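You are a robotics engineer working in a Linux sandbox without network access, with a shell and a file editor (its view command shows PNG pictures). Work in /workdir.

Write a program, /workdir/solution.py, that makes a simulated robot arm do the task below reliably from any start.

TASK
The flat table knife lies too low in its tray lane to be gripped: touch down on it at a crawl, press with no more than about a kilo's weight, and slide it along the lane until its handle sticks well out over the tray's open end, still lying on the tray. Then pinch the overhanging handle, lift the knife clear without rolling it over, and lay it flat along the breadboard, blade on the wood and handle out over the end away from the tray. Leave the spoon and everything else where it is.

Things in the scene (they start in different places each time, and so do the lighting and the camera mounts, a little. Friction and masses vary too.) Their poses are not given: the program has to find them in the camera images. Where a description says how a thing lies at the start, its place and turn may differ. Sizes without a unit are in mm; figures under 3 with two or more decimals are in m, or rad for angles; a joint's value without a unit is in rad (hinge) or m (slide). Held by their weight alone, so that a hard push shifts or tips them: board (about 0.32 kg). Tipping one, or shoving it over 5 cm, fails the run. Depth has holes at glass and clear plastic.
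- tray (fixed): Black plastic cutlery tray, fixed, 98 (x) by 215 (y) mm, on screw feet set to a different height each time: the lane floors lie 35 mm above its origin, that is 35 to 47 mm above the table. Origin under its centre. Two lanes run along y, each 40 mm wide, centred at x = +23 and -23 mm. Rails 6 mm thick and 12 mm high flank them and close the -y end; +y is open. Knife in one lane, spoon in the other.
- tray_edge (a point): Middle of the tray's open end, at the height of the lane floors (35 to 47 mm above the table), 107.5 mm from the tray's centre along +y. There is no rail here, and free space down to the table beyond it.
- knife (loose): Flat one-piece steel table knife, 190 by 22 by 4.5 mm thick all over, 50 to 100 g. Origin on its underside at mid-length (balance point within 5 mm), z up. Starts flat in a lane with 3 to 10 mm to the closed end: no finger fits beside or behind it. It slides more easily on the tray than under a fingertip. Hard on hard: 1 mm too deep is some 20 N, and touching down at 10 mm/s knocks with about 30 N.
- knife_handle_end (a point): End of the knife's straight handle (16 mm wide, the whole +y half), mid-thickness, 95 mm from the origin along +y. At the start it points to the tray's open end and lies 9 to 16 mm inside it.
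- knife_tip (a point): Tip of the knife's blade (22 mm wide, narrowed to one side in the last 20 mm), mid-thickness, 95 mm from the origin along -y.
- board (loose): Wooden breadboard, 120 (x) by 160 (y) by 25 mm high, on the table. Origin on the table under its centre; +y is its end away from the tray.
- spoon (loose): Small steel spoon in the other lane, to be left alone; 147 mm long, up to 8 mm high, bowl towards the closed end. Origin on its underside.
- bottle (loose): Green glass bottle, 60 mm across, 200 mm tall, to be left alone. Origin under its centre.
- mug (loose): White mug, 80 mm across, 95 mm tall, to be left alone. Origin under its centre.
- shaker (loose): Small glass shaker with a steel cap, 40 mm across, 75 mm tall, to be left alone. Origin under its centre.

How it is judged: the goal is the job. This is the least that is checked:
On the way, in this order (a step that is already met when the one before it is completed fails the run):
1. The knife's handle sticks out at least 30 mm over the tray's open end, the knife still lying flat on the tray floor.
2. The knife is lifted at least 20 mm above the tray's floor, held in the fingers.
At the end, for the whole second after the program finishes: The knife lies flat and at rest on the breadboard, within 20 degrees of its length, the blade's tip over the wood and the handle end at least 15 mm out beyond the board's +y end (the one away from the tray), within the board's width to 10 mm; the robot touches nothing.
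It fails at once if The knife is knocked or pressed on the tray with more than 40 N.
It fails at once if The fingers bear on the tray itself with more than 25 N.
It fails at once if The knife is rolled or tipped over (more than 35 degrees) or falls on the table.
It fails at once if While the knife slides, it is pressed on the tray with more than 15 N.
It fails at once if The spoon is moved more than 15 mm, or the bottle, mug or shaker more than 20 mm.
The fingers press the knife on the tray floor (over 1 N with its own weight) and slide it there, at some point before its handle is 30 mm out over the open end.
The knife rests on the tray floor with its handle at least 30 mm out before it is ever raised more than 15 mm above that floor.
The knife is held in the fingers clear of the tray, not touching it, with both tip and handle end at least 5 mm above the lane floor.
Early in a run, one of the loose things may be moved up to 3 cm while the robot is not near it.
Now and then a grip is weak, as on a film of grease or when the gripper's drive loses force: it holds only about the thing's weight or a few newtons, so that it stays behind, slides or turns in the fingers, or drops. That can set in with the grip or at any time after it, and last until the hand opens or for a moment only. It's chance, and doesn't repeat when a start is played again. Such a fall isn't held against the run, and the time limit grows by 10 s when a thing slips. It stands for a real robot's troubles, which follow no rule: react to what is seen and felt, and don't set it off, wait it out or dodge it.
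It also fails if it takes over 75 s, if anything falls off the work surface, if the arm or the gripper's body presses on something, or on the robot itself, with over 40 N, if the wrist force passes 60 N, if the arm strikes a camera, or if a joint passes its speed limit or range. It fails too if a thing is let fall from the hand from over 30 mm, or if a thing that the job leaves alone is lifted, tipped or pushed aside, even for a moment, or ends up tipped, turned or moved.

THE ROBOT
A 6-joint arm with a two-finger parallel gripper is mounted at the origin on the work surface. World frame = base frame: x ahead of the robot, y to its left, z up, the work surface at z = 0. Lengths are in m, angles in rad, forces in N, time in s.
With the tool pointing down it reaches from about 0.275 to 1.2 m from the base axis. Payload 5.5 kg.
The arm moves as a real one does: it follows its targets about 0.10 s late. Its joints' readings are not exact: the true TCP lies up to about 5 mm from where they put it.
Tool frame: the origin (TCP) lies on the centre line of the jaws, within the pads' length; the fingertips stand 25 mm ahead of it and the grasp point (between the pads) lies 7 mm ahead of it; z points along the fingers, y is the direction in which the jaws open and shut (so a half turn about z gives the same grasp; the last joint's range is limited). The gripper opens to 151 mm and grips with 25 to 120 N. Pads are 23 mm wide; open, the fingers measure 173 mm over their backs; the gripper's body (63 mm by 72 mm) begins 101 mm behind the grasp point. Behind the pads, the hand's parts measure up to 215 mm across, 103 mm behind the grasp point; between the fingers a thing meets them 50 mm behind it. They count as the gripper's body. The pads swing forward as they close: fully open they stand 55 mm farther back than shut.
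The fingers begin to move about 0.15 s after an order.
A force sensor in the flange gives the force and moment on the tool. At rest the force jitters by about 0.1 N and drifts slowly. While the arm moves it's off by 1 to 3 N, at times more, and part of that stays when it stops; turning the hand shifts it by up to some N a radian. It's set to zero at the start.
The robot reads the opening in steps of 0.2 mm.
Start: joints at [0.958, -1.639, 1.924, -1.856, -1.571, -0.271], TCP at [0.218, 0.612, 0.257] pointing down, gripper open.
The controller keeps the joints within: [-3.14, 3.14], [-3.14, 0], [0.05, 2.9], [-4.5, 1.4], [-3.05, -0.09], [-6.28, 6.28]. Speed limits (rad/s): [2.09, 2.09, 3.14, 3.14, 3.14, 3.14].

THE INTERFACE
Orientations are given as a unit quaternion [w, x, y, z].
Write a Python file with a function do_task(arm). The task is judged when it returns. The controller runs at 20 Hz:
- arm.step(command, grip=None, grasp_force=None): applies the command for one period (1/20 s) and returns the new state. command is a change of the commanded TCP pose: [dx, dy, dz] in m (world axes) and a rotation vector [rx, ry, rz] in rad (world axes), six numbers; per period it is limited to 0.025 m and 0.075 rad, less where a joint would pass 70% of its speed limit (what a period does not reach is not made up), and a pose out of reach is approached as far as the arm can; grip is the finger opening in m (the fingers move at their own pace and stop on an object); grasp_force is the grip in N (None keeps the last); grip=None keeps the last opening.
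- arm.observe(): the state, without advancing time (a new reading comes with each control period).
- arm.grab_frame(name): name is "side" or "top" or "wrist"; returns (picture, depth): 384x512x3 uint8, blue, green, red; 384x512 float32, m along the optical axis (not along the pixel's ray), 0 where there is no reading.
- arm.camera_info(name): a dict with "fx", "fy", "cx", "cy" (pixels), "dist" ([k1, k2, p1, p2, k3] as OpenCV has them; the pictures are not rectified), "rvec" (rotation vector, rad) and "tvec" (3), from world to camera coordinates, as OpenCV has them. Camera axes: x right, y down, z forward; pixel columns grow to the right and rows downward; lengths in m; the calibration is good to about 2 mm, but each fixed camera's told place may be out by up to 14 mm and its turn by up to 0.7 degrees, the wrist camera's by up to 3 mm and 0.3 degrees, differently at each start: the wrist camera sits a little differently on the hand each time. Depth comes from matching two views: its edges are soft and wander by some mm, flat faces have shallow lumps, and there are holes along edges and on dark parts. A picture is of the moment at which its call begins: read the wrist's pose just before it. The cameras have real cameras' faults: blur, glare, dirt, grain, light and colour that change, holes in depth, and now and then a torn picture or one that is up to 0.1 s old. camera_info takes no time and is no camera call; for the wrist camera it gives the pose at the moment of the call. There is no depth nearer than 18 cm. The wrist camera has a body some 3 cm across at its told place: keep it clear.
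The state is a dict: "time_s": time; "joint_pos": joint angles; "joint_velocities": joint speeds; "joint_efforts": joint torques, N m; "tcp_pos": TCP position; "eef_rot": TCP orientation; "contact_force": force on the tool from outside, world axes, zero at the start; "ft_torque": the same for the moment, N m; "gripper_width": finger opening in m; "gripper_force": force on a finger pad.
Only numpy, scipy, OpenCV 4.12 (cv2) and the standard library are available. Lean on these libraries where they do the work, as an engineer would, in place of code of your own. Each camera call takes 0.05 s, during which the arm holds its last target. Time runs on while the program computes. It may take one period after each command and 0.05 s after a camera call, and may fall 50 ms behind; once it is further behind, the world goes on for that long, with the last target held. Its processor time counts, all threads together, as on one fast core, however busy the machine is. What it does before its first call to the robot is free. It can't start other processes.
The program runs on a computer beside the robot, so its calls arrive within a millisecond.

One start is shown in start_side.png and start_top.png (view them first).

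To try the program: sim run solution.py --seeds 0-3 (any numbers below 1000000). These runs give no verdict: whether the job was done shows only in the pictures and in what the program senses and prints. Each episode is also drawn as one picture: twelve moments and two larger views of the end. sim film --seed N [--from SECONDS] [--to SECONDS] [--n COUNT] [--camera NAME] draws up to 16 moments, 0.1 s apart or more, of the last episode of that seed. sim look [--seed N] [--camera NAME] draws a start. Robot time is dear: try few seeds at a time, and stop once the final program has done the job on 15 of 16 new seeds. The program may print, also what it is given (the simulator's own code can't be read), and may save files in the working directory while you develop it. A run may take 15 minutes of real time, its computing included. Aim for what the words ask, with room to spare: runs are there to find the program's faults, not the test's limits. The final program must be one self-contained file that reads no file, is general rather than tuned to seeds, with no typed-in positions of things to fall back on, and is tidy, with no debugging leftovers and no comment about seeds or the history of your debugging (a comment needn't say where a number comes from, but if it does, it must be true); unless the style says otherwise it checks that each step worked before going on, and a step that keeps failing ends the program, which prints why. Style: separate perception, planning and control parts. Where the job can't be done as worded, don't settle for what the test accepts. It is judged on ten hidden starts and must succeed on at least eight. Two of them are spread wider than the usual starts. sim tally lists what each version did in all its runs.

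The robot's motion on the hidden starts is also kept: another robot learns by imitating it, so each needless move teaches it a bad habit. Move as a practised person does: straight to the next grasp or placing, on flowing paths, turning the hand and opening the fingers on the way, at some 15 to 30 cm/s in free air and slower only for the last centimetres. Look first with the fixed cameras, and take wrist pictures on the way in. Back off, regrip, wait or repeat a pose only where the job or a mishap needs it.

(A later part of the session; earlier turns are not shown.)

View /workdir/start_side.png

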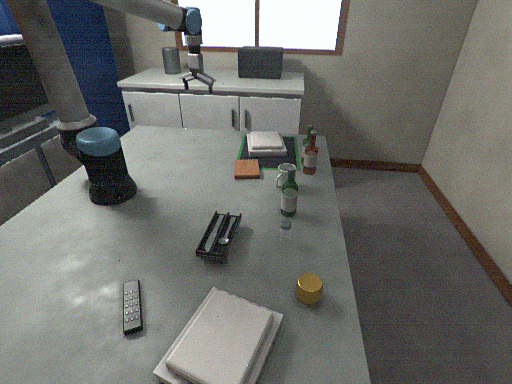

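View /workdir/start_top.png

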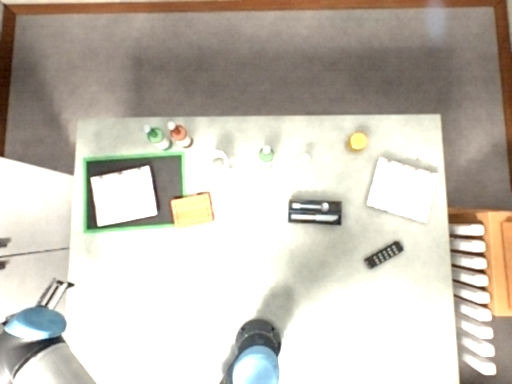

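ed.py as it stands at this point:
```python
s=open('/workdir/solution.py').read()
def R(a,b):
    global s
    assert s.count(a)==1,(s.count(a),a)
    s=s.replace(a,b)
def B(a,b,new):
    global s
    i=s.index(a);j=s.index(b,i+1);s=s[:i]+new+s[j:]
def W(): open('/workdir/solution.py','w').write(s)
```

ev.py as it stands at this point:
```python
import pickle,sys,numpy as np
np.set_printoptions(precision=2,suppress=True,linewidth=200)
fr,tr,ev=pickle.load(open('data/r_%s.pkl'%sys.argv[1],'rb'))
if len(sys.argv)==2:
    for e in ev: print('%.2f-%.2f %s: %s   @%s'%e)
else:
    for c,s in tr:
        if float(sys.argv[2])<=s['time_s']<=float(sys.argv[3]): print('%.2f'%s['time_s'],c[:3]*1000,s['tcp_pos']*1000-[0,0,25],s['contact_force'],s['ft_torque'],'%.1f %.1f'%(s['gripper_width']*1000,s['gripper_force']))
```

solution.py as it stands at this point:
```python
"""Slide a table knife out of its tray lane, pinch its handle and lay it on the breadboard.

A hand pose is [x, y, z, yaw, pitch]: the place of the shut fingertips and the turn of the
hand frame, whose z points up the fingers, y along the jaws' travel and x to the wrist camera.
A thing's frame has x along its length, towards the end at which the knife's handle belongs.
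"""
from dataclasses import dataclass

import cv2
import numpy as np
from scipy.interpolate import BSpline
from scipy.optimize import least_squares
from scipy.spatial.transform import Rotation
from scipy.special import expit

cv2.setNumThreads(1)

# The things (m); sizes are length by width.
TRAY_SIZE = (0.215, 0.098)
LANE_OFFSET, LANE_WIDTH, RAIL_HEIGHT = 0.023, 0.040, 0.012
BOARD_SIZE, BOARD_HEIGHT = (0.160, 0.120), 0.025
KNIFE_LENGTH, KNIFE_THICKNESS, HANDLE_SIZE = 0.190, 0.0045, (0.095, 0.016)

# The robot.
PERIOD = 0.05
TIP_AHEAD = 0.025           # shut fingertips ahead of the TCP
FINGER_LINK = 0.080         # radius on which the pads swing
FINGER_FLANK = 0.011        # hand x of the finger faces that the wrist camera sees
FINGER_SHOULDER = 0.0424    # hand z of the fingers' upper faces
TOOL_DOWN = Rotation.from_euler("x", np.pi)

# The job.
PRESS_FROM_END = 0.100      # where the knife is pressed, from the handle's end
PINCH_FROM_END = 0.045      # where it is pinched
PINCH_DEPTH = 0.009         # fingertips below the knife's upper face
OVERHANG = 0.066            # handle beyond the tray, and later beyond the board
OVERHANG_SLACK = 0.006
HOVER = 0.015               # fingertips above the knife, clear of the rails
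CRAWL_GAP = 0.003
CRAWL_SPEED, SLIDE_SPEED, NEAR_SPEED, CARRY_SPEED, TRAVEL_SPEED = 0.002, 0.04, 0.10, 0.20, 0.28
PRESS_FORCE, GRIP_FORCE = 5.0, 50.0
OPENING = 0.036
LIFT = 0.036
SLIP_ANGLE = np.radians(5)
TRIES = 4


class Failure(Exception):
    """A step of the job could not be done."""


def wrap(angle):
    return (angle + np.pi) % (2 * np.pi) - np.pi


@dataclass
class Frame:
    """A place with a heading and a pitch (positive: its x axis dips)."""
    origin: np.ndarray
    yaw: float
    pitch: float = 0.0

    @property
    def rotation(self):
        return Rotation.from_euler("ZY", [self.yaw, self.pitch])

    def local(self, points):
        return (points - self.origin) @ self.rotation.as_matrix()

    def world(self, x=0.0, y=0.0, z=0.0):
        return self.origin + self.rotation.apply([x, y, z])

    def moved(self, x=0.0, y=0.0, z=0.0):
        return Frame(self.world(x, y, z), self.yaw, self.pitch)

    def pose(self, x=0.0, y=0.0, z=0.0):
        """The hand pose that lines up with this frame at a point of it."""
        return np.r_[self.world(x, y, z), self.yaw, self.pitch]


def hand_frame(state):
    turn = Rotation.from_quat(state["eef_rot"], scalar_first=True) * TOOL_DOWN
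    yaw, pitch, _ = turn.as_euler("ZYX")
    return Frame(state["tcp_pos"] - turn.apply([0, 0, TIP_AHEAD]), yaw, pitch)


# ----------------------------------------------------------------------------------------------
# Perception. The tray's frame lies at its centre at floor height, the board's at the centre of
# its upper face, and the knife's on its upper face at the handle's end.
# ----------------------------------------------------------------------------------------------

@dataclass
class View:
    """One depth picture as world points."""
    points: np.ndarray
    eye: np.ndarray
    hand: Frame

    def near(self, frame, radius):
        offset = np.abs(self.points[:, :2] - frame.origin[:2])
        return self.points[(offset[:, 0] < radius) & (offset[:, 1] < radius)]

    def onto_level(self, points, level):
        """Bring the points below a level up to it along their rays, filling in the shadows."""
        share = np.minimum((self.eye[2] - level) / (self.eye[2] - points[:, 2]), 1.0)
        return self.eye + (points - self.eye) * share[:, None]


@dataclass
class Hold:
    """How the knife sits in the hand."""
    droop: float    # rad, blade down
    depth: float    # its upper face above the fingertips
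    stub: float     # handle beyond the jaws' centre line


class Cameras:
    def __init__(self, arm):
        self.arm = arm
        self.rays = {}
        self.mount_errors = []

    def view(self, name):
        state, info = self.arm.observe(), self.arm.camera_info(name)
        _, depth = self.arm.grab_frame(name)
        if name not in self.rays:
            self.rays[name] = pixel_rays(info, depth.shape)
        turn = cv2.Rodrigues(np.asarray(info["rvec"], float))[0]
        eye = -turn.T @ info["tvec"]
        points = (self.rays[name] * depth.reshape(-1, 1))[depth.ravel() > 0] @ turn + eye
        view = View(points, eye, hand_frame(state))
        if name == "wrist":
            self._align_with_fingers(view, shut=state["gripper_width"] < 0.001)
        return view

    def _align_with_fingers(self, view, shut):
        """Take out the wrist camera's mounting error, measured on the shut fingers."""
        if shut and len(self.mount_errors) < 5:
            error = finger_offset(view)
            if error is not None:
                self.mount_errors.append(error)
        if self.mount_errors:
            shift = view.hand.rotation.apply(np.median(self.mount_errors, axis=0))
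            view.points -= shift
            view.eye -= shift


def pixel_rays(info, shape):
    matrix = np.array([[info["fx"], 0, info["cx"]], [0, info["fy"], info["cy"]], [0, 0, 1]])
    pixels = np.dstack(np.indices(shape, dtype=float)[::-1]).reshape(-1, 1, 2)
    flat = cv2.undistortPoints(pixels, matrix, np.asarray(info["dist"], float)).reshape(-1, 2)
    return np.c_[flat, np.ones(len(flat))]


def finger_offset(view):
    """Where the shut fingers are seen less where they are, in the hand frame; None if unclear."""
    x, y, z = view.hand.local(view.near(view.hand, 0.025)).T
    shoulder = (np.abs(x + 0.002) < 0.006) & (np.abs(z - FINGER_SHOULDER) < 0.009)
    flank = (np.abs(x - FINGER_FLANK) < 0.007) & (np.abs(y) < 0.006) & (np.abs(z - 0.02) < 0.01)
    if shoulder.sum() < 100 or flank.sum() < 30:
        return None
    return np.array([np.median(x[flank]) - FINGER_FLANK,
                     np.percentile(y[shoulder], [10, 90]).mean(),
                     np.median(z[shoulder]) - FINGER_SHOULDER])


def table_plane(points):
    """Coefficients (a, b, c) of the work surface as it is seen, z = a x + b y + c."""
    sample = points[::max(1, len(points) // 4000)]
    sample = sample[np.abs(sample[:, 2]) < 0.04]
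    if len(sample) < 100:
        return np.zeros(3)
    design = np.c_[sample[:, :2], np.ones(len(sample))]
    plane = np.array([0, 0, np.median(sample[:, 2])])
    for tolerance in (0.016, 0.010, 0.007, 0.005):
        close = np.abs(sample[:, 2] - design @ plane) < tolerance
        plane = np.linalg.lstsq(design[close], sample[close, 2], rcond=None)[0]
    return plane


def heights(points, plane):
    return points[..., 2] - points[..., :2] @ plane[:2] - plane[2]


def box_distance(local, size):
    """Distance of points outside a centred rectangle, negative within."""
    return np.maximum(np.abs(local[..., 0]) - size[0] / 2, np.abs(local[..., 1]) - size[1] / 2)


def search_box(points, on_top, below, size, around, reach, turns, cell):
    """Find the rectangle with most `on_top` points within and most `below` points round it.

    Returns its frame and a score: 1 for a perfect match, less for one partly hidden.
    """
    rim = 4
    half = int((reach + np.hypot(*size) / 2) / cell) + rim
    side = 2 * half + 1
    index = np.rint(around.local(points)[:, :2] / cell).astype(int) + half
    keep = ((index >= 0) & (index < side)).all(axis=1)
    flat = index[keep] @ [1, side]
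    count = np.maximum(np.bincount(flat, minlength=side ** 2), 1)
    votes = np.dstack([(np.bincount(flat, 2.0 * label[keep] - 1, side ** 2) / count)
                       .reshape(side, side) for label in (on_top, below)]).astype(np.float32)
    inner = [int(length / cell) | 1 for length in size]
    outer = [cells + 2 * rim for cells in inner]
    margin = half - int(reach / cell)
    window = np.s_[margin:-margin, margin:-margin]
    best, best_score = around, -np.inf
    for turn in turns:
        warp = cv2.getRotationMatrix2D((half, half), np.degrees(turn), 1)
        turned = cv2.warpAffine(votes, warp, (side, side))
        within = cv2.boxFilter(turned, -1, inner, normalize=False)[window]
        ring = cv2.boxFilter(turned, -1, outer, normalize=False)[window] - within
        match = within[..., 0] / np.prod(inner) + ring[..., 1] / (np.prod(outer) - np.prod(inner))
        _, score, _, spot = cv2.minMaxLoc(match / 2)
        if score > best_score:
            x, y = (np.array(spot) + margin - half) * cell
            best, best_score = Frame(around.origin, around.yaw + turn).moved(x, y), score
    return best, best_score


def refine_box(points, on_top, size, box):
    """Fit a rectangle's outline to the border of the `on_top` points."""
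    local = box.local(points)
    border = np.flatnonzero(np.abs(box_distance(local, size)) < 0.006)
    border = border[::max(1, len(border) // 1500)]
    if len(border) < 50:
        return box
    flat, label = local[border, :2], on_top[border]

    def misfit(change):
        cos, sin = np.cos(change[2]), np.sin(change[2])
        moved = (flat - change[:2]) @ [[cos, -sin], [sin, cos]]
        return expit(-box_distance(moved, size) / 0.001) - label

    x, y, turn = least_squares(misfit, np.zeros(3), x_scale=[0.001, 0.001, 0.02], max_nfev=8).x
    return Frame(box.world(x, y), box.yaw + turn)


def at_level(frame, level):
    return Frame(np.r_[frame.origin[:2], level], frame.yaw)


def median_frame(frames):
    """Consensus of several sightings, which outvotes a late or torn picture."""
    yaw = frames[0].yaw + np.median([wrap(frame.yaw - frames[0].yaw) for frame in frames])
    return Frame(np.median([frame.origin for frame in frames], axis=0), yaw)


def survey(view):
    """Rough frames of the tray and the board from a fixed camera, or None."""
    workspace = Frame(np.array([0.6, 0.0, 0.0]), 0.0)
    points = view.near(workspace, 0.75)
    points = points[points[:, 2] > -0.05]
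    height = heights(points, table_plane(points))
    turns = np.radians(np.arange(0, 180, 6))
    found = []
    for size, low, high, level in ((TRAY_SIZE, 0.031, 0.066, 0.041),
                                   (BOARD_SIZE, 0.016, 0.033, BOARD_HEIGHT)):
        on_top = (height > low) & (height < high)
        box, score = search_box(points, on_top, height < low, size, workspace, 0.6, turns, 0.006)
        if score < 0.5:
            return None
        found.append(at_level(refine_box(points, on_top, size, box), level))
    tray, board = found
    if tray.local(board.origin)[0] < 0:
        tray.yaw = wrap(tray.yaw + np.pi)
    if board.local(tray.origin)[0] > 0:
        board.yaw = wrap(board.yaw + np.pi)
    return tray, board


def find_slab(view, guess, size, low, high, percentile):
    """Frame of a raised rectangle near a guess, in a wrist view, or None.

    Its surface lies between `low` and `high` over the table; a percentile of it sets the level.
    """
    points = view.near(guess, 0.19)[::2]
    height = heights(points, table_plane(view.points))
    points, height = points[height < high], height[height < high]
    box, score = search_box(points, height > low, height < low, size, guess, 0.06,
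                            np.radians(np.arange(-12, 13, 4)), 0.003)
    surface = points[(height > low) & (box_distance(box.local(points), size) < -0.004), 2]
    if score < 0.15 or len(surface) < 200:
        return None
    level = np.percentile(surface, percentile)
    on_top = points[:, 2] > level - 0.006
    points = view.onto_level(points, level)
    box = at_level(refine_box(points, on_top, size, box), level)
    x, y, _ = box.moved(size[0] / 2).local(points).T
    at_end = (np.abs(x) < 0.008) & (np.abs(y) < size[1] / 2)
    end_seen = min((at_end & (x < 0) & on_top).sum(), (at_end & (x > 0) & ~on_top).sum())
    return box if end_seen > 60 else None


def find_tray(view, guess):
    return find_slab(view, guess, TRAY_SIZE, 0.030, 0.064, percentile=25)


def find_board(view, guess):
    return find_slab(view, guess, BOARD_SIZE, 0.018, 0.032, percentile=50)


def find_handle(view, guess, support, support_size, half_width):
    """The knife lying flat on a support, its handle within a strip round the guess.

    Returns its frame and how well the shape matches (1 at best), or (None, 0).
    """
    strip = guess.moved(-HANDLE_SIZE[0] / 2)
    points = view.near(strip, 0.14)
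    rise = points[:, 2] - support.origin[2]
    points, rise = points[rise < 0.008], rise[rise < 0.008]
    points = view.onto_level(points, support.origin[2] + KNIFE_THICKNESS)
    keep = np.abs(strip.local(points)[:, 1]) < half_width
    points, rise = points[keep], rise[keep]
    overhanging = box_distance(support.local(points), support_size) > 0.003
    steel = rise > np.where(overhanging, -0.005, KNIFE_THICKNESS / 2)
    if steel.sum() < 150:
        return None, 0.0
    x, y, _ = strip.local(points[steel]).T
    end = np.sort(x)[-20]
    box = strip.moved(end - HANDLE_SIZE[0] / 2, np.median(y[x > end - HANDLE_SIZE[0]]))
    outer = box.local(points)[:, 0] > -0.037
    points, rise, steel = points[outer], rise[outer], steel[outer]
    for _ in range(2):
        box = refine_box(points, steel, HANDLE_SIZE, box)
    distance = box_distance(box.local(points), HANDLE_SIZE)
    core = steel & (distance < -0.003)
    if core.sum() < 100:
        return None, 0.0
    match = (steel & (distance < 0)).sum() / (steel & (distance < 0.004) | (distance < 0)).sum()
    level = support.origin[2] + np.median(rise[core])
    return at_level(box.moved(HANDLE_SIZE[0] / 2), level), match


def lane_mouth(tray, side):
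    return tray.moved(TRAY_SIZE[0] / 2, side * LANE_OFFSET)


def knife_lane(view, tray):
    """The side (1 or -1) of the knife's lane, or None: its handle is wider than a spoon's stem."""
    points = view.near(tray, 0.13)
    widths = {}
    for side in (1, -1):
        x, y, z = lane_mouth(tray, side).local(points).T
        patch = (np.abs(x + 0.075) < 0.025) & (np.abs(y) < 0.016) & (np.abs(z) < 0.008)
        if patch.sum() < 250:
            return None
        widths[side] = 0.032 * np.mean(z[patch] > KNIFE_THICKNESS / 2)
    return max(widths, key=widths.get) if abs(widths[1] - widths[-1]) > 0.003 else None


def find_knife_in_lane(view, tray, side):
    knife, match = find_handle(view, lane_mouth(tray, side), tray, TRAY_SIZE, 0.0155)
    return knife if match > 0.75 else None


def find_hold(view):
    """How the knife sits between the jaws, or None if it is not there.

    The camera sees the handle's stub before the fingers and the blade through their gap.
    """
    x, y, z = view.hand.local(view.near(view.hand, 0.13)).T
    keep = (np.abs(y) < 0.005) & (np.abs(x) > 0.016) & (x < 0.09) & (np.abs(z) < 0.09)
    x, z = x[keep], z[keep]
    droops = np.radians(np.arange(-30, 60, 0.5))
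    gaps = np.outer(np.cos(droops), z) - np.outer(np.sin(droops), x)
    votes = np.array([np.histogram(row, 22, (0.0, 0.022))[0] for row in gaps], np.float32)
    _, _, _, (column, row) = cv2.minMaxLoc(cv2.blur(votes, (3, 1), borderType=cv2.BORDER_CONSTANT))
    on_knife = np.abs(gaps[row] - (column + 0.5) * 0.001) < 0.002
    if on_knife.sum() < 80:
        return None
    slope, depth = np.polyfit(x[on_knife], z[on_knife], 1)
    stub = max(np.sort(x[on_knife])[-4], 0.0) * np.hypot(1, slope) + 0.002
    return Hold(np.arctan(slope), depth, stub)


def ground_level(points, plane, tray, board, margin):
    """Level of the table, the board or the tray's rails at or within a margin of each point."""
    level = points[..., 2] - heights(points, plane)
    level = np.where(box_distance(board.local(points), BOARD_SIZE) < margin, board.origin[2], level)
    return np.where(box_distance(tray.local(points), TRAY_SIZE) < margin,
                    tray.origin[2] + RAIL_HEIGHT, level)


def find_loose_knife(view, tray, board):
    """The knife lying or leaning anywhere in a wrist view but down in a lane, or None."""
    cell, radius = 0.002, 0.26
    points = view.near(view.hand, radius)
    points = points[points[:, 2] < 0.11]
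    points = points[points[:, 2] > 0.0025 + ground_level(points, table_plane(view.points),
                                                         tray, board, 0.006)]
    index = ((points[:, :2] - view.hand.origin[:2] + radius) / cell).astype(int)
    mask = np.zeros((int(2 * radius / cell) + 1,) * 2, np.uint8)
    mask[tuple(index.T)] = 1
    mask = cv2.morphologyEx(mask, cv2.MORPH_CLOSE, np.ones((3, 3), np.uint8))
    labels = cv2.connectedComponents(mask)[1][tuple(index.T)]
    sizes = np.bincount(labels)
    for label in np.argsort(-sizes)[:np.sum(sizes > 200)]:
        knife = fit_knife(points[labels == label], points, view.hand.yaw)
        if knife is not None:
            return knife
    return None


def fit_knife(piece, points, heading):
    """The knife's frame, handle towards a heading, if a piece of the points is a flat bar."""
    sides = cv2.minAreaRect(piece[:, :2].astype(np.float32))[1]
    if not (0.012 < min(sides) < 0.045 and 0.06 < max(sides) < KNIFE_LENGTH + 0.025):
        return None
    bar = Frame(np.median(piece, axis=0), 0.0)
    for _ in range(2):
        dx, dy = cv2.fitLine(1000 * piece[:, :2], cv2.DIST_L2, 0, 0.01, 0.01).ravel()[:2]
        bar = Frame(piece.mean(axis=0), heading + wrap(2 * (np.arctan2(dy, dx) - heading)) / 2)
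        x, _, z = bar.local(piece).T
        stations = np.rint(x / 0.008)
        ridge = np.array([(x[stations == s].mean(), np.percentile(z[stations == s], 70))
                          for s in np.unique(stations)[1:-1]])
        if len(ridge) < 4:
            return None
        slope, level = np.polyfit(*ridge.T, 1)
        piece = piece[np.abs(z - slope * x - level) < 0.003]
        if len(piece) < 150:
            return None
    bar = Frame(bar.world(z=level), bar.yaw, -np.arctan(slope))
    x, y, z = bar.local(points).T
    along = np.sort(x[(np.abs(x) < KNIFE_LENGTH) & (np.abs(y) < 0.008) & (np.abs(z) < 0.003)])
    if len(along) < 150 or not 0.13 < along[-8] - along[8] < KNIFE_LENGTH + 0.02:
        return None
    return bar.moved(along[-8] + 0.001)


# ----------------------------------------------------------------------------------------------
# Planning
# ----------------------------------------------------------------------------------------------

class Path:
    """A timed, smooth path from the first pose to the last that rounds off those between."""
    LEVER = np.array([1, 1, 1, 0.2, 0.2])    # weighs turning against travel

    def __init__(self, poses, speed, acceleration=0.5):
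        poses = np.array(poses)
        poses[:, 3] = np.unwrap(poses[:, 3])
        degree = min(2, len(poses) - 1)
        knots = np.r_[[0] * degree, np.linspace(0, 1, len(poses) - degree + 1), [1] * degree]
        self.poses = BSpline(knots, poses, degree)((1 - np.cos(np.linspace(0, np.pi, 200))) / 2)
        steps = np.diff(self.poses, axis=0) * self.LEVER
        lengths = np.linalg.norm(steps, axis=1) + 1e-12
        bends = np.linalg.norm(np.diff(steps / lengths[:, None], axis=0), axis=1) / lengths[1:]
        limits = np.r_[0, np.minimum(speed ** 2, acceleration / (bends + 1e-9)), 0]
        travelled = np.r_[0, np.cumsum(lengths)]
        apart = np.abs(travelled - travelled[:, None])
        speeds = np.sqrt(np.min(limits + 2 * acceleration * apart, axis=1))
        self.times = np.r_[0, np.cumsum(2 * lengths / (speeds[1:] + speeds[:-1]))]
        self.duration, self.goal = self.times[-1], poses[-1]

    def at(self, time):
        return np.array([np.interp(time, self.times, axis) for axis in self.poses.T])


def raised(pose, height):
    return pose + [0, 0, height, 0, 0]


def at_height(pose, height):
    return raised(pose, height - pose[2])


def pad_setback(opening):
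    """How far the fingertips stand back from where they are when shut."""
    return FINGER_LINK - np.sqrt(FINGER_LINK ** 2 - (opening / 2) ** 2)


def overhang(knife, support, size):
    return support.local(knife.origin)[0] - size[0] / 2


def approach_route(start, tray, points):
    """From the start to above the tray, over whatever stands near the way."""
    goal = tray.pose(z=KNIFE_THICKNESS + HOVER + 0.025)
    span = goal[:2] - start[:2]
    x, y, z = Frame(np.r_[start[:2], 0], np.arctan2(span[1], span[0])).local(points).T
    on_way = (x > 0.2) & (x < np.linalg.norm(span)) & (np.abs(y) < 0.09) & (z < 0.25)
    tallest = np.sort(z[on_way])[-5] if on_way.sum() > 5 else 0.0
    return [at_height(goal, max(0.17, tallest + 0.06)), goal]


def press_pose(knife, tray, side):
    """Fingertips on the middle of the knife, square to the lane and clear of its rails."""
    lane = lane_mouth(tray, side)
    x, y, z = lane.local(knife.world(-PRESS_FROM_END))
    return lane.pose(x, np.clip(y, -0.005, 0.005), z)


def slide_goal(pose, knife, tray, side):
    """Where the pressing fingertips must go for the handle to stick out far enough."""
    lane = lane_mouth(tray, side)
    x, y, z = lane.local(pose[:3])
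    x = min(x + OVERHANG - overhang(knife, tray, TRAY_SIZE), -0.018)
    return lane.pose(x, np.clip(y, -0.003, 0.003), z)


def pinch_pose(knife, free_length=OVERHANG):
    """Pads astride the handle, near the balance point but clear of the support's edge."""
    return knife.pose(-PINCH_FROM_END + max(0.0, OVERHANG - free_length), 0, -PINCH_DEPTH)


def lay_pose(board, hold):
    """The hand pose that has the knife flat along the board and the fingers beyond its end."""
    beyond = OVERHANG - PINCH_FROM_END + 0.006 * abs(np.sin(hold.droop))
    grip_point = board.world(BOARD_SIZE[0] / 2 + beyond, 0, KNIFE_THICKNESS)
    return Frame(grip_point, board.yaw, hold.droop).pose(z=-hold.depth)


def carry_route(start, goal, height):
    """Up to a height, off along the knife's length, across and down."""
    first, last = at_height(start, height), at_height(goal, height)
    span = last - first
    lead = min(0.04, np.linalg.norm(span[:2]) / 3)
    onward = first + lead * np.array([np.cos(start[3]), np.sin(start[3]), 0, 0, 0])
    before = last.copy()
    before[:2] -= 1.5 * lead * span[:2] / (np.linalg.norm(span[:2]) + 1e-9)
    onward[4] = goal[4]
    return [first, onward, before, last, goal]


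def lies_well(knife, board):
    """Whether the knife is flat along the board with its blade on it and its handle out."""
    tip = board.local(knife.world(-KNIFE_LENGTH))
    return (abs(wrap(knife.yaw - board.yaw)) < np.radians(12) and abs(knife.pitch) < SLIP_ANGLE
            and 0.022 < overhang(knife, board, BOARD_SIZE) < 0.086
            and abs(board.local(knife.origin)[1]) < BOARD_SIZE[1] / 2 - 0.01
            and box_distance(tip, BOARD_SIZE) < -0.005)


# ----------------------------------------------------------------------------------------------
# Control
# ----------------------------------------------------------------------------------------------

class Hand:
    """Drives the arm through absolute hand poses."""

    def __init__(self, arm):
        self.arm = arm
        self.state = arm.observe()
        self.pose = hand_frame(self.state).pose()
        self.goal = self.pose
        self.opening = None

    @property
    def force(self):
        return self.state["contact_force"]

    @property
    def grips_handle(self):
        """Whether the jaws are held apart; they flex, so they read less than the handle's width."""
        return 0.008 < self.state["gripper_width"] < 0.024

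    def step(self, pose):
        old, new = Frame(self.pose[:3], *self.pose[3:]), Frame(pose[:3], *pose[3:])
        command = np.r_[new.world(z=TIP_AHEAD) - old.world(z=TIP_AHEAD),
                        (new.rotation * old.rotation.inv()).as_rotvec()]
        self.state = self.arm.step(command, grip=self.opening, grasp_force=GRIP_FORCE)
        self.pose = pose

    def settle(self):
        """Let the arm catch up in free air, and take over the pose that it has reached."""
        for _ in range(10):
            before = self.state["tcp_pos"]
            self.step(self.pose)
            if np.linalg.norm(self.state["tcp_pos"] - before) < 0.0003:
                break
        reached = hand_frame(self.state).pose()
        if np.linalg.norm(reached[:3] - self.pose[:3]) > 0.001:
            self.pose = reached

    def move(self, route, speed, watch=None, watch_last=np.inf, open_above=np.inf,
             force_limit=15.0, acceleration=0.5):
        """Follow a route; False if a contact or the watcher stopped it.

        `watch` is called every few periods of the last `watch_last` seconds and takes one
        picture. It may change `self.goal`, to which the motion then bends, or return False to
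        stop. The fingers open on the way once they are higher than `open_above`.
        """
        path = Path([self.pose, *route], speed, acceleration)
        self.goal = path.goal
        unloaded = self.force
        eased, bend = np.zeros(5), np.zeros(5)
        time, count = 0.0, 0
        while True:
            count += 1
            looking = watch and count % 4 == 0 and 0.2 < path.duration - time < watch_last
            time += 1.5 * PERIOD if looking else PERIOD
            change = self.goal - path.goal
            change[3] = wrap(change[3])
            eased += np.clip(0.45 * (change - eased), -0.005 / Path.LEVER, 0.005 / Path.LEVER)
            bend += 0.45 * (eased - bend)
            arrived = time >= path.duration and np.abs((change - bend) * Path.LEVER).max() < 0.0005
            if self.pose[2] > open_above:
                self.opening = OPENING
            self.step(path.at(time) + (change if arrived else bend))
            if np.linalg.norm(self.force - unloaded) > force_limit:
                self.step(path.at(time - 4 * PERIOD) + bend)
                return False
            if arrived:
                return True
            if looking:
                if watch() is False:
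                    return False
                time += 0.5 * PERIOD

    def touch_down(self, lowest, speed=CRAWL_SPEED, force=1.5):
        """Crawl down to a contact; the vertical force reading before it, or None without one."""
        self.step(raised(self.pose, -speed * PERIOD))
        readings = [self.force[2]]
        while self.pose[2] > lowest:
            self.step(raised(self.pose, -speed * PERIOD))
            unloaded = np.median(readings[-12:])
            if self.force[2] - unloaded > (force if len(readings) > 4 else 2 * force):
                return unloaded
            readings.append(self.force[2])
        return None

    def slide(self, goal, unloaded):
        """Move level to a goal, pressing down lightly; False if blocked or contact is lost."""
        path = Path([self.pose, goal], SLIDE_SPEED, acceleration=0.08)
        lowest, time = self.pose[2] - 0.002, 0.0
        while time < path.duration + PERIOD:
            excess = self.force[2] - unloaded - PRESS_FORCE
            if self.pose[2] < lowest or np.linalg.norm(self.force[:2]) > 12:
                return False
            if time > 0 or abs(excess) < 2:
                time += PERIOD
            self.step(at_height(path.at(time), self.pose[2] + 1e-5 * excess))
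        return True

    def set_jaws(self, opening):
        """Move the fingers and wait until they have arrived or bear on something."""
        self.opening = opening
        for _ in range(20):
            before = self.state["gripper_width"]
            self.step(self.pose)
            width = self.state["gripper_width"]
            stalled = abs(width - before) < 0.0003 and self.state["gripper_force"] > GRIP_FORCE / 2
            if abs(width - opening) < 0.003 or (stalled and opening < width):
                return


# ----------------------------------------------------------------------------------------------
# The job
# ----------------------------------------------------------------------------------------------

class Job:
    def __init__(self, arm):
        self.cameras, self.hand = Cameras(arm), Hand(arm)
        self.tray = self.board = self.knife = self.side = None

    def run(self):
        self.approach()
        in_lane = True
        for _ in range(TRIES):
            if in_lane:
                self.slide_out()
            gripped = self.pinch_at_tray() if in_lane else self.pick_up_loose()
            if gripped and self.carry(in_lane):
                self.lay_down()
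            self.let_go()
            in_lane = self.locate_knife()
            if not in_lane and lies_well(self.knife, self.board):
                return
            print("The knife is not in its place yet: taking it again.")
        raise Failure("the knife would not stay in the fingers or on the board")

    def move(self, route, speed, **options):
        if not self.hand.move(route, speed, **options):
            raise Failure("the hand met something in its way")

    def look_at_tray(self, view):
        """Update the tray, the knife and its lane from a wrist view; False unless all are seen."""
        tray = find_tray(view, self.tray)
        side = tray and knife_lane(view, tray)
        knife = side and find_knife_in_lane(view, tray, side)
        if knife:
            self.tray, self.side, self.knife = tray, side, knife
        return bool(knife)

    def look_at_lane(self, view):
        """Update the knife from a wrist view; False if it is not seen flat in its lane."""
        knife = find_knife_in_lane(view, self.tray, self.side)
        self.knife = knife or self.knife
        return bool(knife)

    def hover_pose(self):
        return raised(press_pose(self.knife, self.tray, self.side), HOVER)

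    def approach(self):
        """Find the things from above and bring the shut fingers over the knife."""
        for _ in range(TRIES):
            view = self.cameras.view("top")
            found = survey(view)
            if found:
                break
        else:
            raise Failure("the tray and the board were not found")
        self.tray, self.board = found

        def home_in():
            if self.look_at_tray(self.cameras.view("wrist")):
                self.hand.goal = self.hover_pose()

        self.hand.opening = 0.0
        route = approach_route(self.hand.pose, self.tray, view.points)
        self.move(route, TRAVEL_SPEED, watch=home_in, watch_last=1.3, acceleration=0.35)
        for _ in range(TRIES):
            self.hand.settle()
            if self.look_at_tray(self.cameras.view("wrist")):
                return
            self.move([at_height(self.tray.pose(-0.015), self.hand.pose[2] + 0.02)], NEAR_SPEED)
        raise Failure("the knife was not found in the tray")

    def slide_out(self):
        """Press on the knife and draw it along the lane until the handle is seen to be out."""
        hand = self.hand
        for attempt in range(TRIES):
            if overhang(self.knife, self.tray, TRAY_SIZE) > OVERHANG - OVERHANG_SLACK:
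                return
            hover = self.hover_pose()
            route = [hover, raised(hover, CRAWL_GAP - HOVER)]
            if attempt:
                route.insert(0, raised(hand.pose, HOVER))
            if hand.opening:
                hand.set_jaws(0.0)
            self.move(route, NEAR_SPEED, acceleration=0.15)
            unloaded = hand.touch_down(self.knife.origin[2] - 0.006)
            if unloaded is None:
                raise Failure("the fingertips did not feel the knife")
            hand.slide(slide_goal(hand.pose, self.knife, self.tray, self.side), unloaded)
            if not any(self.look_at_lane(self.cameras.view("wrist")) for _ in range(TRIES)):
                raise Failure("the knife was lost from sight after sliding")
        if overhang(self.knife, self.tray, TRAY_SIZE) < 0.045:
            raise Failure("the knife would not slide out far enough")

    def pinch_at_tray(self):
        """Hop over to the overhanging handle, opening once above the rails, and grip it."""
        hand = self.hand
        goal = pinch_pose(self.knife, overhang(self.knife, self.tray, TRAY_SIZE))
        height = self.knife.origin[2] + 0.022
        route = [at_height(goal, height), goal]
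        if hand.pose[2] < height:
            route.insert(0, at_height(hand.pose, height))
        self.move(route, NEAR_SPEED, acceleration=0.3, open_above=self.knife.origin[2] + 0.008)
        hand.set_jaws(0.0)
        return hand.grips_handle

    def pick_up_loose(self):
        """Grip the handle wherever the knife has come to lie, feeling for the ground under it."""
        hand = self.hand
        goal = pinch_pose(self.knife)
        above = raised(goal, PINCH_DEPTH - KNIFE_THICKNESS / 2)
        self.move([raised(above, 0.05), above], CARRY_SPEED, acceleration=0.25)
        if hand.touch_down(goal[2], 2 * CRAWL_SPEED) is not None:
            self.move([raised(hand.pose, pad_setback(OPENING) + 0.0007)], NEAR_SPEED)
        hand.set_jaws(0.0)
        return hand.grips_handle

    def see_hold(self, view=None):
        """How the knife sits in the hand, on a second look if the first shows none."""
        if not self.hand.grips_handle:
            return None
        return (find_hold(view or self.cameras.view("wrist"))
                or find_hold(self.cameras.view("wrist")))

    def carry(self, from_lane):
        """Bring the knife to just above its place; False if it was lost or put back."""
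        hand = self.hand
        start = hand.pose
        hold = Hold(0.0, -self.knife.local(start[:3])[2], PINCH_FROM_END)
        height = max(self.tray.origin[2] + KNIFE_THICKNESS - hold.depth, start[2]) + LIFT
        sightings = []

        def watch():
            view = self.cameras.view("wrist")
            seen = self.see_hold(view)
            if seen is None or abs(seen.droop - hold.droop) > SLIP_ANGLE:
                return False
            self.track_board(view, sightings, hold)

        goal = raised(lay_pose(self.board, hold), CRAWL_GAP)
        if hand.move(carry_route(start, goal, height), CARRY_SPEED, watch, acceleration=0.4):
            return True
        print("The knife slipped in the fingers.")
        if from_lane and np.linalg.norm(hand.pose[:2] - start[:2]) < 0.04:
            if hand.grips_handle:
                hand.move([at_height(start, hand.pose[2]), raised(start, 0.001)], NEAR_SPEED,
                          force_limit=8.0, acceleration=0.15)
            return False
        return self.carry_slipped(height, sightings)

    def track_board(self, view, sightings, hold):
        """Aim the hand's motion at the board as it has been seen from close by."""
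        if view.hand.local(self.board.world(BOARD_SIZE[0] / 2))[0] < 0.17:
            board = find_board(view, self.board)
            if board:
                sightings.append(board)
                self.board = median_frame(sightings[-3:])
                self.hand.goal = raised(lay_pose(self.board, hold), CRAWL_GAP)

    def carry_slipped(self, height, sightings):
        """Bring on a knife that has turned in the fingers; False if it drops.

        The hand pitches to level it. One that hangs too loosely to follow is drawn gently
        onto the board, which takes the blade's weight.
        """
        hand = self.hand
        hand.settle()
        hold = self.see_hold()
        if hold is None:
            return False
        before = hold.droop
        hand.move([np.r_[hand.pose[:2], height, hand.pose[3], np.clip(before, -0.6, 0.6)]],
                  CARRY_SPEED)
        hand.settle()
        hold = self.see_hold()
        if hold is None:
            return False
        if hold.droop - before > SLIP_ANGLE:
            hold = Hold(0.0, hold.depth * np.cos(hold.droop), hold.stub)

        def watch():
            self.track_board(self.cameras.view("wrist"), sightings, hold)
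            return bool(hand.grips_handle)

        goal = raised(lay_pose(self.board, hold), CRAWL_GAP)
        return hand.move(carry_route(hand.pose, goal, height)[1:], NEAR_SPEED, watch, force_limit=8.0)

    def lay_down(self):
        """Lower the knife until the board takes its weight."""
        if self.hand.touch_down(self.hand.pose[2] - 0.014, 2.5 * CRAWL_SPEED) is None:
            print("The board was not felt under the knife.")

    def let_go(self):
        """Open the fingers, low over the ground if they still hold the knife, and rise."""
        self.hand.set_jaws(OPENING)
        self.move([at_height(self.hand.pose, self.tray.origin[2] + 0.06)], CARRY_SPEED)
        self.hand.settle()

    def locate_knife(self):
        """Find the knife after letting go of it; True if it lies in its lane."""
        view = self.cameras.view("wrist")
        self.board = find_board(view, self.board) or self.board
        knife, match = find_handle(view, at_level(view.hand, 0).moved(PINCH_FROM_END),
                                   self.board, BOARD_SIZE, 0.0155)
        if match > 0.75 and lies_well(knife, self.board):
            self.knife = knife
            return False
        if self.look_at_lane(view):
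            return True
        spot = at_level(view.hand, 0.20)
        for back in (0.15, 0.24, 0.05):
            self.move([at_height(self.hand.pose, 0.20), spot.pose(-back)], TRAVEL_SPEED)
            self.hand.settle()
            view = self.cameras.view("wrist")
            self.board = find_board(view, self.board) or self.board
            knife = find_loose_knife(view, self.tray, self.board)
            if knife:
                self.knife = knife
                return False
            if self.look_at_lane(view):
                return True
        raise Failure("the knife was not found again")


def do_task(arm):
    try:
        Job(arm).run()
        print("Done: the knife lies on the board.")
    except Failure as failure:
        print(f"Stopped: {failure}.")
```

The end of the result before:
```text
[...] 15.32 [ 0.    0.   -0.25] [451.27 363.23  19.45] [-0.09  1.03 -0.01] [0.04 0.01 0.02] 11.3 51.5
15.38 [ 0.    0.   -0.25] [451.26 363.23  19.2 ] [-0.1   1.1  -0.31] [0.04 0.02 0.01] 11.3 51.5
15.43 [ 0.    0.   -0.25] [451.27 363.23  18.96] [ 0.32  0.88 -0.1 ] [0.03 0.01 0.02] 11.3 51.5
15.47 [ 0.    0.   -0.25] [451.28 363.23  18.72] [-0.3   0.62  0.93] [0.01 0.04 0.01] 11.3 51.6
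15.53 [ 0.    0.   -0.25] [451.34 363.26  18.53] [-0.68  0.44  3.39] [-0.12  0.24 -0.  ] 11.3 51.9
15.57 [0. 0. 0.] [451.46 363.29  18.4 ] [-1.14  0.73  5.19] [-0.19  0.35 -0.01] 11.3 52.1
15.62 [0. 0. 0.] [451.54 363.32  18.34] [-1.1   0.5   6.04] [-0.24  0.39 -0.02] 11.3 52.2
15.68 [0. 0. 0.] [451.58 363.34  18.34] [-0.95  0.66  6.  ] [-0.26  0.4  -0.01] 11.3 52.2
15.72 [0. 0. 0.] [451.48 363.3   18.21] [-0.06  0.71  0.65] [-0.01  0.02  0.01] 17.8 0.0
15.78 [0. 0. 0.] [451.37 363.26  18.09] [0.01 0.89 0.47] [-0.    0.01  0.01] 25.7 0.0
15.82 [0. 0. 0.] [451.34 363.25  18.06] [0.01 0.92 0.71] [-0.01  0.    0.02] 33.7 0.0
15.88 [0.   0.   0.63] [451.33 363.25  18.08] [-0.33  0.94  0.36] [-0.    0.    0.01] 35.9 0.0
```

```bash
cd /workdir; python3 - <<'E'
from ed import *
R('''        offset = np.abs(self.points[:, :2] - frame.origin[:2])
        return self.points[(offset[:, 0] < radius) & (offset[:, 1] < radius)]''','''        close = ((np.abs(self.points[:, 0] - frame.origin[0]) < radius)
                 & (np.abs(self.points[:, 1] - frame.origin[1]) < radius))
        return self.points.compress(close, axis=0)''')
B("        points = (self.rays[name]","def pixel_rays",'''        hand = hand_frame(state)
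        correction = np.zeros(3)
        if name == "wrist" and self.mount_errors:
            correction = np.median(self.mount_errors, axis=0)
        eye -= hand.rotation.apply(correction)
        seen = (self.rays[name] * depth.reshape(-1, 1)).compress(depth.ravel() > 0, axis=0)
        view = View(cv2.transform(seen[None], np.c_[turn.T, eye])[0], eye, hand)
        if name == "wrist" and state["gripper_width"] < 0.001 and len(self.mount_errors) < 4:
            error = finger_offset(view)
            if error is not None:
                self.mount_errors.append(correction + error)
        return view


''')
R('''class Cameras:
''','''class Cameras:
    """Takes views. The wrist camera's mounting error is measured on the shut fingers."""

''')
R("view.near(guess, 0.19)[::2]","view.near(guess, 0.18)[::3]")
R("len(points) // 4000","len(points) // 2000")
R("len(border) // 1500","len(border) // 1000")
R("end_seen > 60","end_seen > 40")
R("len(surface) < 200","len(surface) < 150")
B("    points = view.near(strip, 0.14)","    overhanging =",'''    points = view.near(strip, 0.14)
    points = points[(np.abs(strip.local(points)[:, 1]) < half_width + 0.02)
                    & (points[:, 2] < support.origin[2] + 0.008)]
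    rise = points[:, 2] - support.origin[2]
    points = view.onto_level(points, support.origin[2] + KNIFE_THICKNESS)
    keep = np.abs(strip.local(points)[:, 1]) < half_width
    points, rise = points[keep], rise[keep]
''')
R('''def find_handle(view, guess, support, support_size, half_width):
    """The knife lying flat on a support, its handle within a strip round the guess.

    Returns its frame and how well the shape matches (1 at best), or (None, 0).
    """
''','''def find_flat_knife(view, guess, support, support_size):
    """The knife lying flat on a support, its handle within a strip round the guess, or None."""
    half_width = LANE_WIDTH / 2 - 0.0045
''')
R('''    if steel.sum() < 150:
        return None, 0.0''','''    if steel.sum() < 150:
        return None''')
R('''    if core.sum() < 100:
        return None, 0.0''','''    if core.sum() < 100:
        return None''')
R("level), match\n","level) if match > 0.75 else None\n")
R('''    knife, match = find_handle(view, lane_mouth(tray, side), tray, TRAY_SIZE, 0.0155)
    return knife if match > 0.75 else None''','''    return find_flat_knife(view, lane_mouth(tray, side), tray, TRAY_SIZE)''')
R('''        knife, match = find_handle(view, at_level(view.hand, 0).moved(PINCH_FROM_END),
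                                   self.board, BOARD_SIZE, 0.0155)
        if match > 0.75 and''','''        knife = find_flat_knife(view, at_level(view.hand, 0).moved(PINCH_FROM_END),
                                self.board, BOARD_SIZE)
        if knife and''')
R("    stub: float     # handle beyond the jaws' centre line\n","")
R("    stub = max(np.sort(x[on_knife])[-4], 0.0) * np.hypot(1, slope) + 0.002\n","")
R("depth, stub)","depth)")
R(", hold.stub)",")")
R("[2], PINCH_FROM_END)","[2])")
R("self.hand.goal = self.hover_pose()","self.hand.goal = raised(self.hover_pose(), 0.01)    # late pictures read low")
R('''        if view.hand.local(self.board.world(BOARD_SIZE[0] / 2))[0] < 0.17:''','''        if 0.0 < view.hand.local(self.board.world(BOARD_SIZE[0] / 2))[0] < 0.18:''')
R("sightings[-3:]","sightings[-5:]")
R('''            if hand.opening:
                hand.set_jaws(0.0)
            self.move(route, NEAR_SPEED, acceleration=0.15)''','''            hand.opening = 0.0
            self.move(route, CARRY_SPEED, acceleration=0.15)''')
R('''"""Open the fingers, low over the ground if they still hold the knife, and rise."""''','''"""Open the fingers and rise clear."""''')
W()
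E
sed -i 's/find_handle/find_flat_knife/' devtail.py
cat > sm.py <<'E'
import pickle,sys,re,numpy as np
txt=sys.stdin.read();print(txt)
for k in re.findall(r'log (\d+)',txt):
    fr,tr,ev=pickle.load(open('data/r_%s.pkl'%k,'rb'));print('==',k)
    for e in ev:
        if e[2]=='slide':
            S=[s for c,s in tr if e[0]+.4<=s['time_s']<=e[1]];g=[2*s['gripper_force'] for s in S];print('   slide',e[3],'2xpad %.1f-%.1f'%(min(g),max(g)),'Fz max %.1f'%max(s['contact_force'][2] for s in S))
        elif e[2] in('survey','find_flat_knife','touch_down','find_board','find_loose_knife') or (e[2]=='find_hold' and not re.match(r'droop -?0\.',e[3])): print('   %.2f %s %s'%(e[1],e[2],e[3]),e[4] if e[2] in('touch_down','find_hold') else '')
E
cat solution.py devtail.py > dev.py; sim run dev.py --seeds 3-7 | python3 sm.py
```

```text
seed 3: ran (18.13 s, 0.08 s of it while the program computed)
  peaks (forces smoothed over 0.04 s; joint_speed as a share of its limit): {'wrist_N': 6.68, 'joint_speed': 0.34}
  printed:
    Done: the knife lies on the board.
    log 25520
seed 4: ran (17.53 s, 0.08 s of it while the program computed)
  peaks (forces smoothed over 0.04 s; joint_speed as a share of its limit): {'wrist_N': 20.25, 'joint_speed': 0.31}
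  printed:
    Done: the knife lies on the board.
    log 92897
seed 5: ran (17.26 s, 0.21 s of it while the program computed)
  peaks (forces smoothed over 0.04 s; joint_speed as a share of its limit): {'wrist_N': 6.92, 'joint_speed': 0.31}
  printed:
    Done: the knife lies on the board.
    log 67593
seed 6: ran (17.53 s, 0.08 s of it while the program computed)
  peaks (forces smoothed over 0.04 s; joint_speed as a share of its limit): {'wrist_N': 6.58, 'joint_speed': 0.33}
  printed:
    Done: the knife lies on the board.
    log 232263
seed 7: ran (16.97 s, 0.07 s of it while the program computed)
  peaks (forces smoothed over 0.04 s; joint_speed as a share of its limit): {'wrist_N': 12.23, 'joint_speed': 0.31}
  printed:
    Done: the knife lies on the board.
    log 56271
seed 3 drawn, picture: /workdir/pics/film_14_3.png
seed 4 drawn, picture: /workdir/pics/film_14_4.png
seed 5 drawn, picture: /workdir/pics/film_14_5.png
seed 6 drawn, picture: /workdir/pics/film_14_6.png
seed 7 drawn, picture: /workdir/pics/film_14_7.png
5 run

== 25520
   0.13 survey [[ 509.8 -243.5   41. ] yaw 94.7 p 0.0] [[432.1 220.8  25. ] yaw 81.7 p 0.0] 
   3.68 find_flat_knife [[ 523.3 -135.7   46.6] yaw 92.0 p 0.0] 
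   3.93 find_flat_knife [[ 530.4 -144.4   37.9] yaw 91.9 p 0.0] 
   4.53 find_flat_knife [[ 523.9 -135.4   47.4] yaw 91.8 p 0.0] 
   7.13 touch_down 0.37 [[ 527.1 -235.4   47. ] yaw 92.7 p 0.0]
   slide True 2xpad 3.6-5.9 Fz max 6.2
   9.78 find_flat_knife [[520.6 -57.4  47.2] yaw 91.9 p 0.0] 
   13.53 find_board [[447.3 215.9  23.3] yaw 82.4 p 0.0] 
   13.78 find_board [[447.6 215.8  23.3] yaw 82.7 p 0.0] 
   14.03 find_board [[448.8 216.8  23.3] yaw 83.4 p 0.0] 
   14.28 find_board [[448.  220.   23.1] yaw 82.7 p 0.0] 
   15.48 touch_down -0.84 [[460.7 316.5  19.3] yaw 82.7 p -0.0]
   16.83 find_board [[449.8 218.9  24.5] yaw 82.8 p 0.0] 
   16.83 find_flat_knife [[465.  360.6  27.9] yaw 83.1 p 0.0] 
== 92897
   0.13 survey [[ 566.1 -203.    41. ] yaw 75.2 p 0.0] [[575.  318.7  25. ] yaw 105.0 p 0.0] 
   3.18 find_flat_knife [[ 619.4 -118.9   43.4] yaw 74.7 p 0.0] 
   3.68 find_flat_knife [[ 619.5 -118.9   46.9] yaw 74.7 p 0.0] 
   3.93 find_flat_knife [[ 623.4 -127.7   42.6] yaw 73.4 p 0.0] 
   4.53 find_flat_knife [[ 619.3 -118.4   48.2] yaw 74.5 p 0.0] 
   6.48 touch_down 0.50 [[ 592.4 -214.4   49.1] yaw 75.1 p 0.0]
   slide True 2xpad 3.4-5.6 Fz max 6.1
   9.08 find_flat_knife [[639.6 -44.5  48.2] yaw 75.0 p 0.0] 
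   12.28 find_hold droop 4.4 depth 5.7 [[614.9  67.1  75.4] yaw 83.6 p -0.0]
   12.53 find_hold droop 4.4 depth 5.7 [[605.9 114.7  75.4] yaw 87.1 p -0.0]
   12.78 find_hold droop 4.3 depth 5.6 [[596.6 162.3  75.4] yaw 90.6 p -0.0]
   13.03 find_hold droop 4.3 depth 5.7 [[587.2 209.9  75.4] yaw 94.1 p -0.0]
   13.28 find_hold droop 4.4 depth 5.7 [[577.9 257.5  75.4] yaw 97.4 p -0.0]
   13.28 find_board [[592.7 315.4  21.4] yaw 107.6 p 0.0] 
   13.53 find_hold droop 4.4 depth 5.7 [[576.2 302.6  73.3] yaw 102.2 p -0.0]
   13.53 find_board [[596.5 313.9  20.6] yaw 107.6 p 0.0] 
   13.78 find_hold droop 4.4 depth 5.7 [[572.9 348.4  71.8] yaw 106.0 p -0.0]
   13.78 find_board [[597.6 302.   21.8] yaw 106.2 p 0.0] 
   14.03 find_hold droop 4.4 depth 5.7 [[569.  384.6  71. ] yaw 107.5 p -0.0]
   14.03 find_board [[595.4 303.8  21.8] yaw 104.1 p 0.0] 
   14.28 find_hold droop 4.3 depth 5.7 [[567.5 401.2  56.3] yaw 107.2 p -0.0]
   14.53 find_hold droop 4.6 depth 5.8 [[566.3 405.7  28.4] yaw 106.9 p 0.0]
   14.88 touch_down 14.07 [[567.5 406.1  20.7] yaw 106.9 p 0.0]
   16.23 find_board [[601.  309.5  22.8] yaw 111.3 p 0.0] 
   16.23 find_flat_knife [[559.2 427.1  26.3] yaw 106.7 p 0.0] 
== 67593
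   0.18 survey [[ 561.4 -178.5   41. ] yaw 82.5 p 0.0] [[617.7  83.4  25. ] yaw 88.2 p 0.0] 
   3.78 find_flat_knife [[548.6 -81.6  44.1] yaw 81.7 p 0.0] 
   4.03 find_flat_knife [[548.4 -82.1  44.1] yaw 81.3 p 0.0] 
   4.63 find_flat_knife [[549.  -81.7  44.1] yaw 80.9 p 0.0] 
   7.33 touch_down 0.17 [[ 533.2 -180.5   43.6] yaw 83.0 p 0.0]
   slide True 2xpad 3.6-5.2 Fz max 5.8
   9.88 find_flat_knife [[560.1  -5.5  43.9] yaw 81.2 p 0.0] 
   12.63 find_board [[586.5  91.8  23.2] yaw 86.7 p 0.0] 
   12.88 find_board [[586.7  90.2  23.3] yaw 86.2 p 0.0] 
   13.13 find_board [[587.   91.6  23.4] yaw 86.2 p 0.0] 
   13.38 find_board [[585.7  93.5  23.3] yaw 84.4 p 0.0] 
   14.58 touch_down -0.68 [[593.2 192.5  19.5] yaw 86.2 p 0.0]
   15.88 find_board [[588.1  93.1  24.5] yaw 86.3 p 0.0] 
   15.88 find_flat_knife [[594.3 236.7  28. ] yaw 86.8 p 0.0] 
== 232263
   0.13 survey [[ 541.6 -227.3   41. ] yaw 85.6 p 0.0] [[521.1 173.   25. ] yaw 75.8 p 0.0] 
   3.68 find_flat_knife [[ 526.1 -123.6   42. ] yaw 85.2 p 0.0] 
   3.93 find_flat_knife [[ 525.  -132.2   32.4] yaw 85.6 p 0.0] 
   4.58 find_flat_knife [[ 525.9 -123.6   42. ] yaw 85.7 p 0.0] 
   6.98 touch_down 0.41 [[ 518.4 -223.3   41.9] yaw 85.9 p 0.0]
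   slide True 2xpad 3.2-5.4 Fz max 5.9
   9.58 find_flat_knife [[532.2 -47.2  41.9] yaw 85.4 p 0.0] 
   13.08 find_board [[543.3 170.2  22.9] yaw 74.5 p 0.0] 
   13.33 find_board [[543.8 170.4  23.1] yaw 75.1 p 0.0] 
   13.58 find_board [[545.1 171.4  23.2] yaw 75.1 p 0.0] 
   13.83 find_board [[544.4 173.7  23.3] yaw 72.4 p 0.0] 
   14.93 touch_down -0.20 [[570.6 268.4  19.2] yaw 74.8 p -0.0]
   16.23 find_board [[545.5 173.4  24.7] yaw 76.2 p 0.0] 
   16.23 find_flat_knife [[580.5 312.6  27.7] yaw 75.6 p 0.0] 
== 56271
   0.12 survey [[ 551.7 -175.4   41. ] yaw 81.3 p 0.0] [[515.2 105.5  25. ] yaw 108.3 p 0.0] 
   3.47 find_flat_knife [[582.8 -80.8  46.7] yaw 82.2 p 0.0] 
   3.72 find_flat_knife [[582.6 -81.2  46.8] yaw 82.1 p 0.0] 
   3.97 find_flat_knife [[582.3 -81.   46.7] yaw 82.3 p 0.0] 
   4.32 find_flat_knife [[583.1 -80.4  46.7] yaw 81.6 p 0.0] 
   6.72 touch_down 0.76 [[ 568.4 -179.3   46.7] yaw 80.4 p 0.0]
   slide True 2xpad 3.3-6.0 Fz max 6.3
   9.32 find_flat_knife [[596.8  -5.6  46.7] yaw 81.2 p 0.0] 
   11.57 find_hold droop 2.9 depth 7.4 [[591.1 -42.3  66.2] yaw 81.2 p 0.0]
   11.82 find_hold droop 3.0 depth 7.5 [[592.9 -24.4  74. ] yaw 81.5 p 0.0]
   12.07 find_hold droop 3.0 depth 7.5 [[583.1   7.3  74. ] yaw 85.0 p -0.0]
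   12.07 find_board [[496.6  99.3  23.3] yaw 107.2 p 0.0] 
   12.32 find_hold droop 3.0 depth 7.4 [[554.4  43.8  73. ] yaw 90.5 p -0.0]
   12.32 find_board [[496.3  98.6  23.3] yaw 107.2 p 0.0] 
   12.57 find_hold droop 3.1 depth 7.5 [[526.3  80.5  72.5] yaw 96.7 p -0.0]
   12.57 find_board [[496.5  98.1  23.2] yaw 107.8 p 0.0] 
   12.82 find_hold droop 3.1 depth 7.5 [[503.1 119.3  72.3] yaw 102.7 p -0.0]
   12.82 find_board [[493.6 104.3  23.2] yaw 108.6 p 0.0] 
   13.07 find_hold droop 3.1 depth 7.5 [[482.5 158.   72.2] yaw 106.9 p -0.0]
   13.07 find_board [[496.2 100.5  23.3] yaw 106.9 p 0.0] 
   13.32 find_hold droop 3.0 depth 7.4 [[471.9 182.8  66.2] yaw 107.3 p 0.0]
   13.57 find_hold droop 3.0 depth 7.4 [[467.1 194.3  40. ] yaw 107.2 p -0.0]
   14.27 touch_down 2.64 [[466.7 195.8  20.2] yaw 107.2 p 0.0]
   15.67 find_board [[497.4 102.   24.4] yaw 107.9 p 0.0] 
   15.67 find_flat_knife [[452.5 237.2  27.9] yaw 107.6 p 0.0]
```

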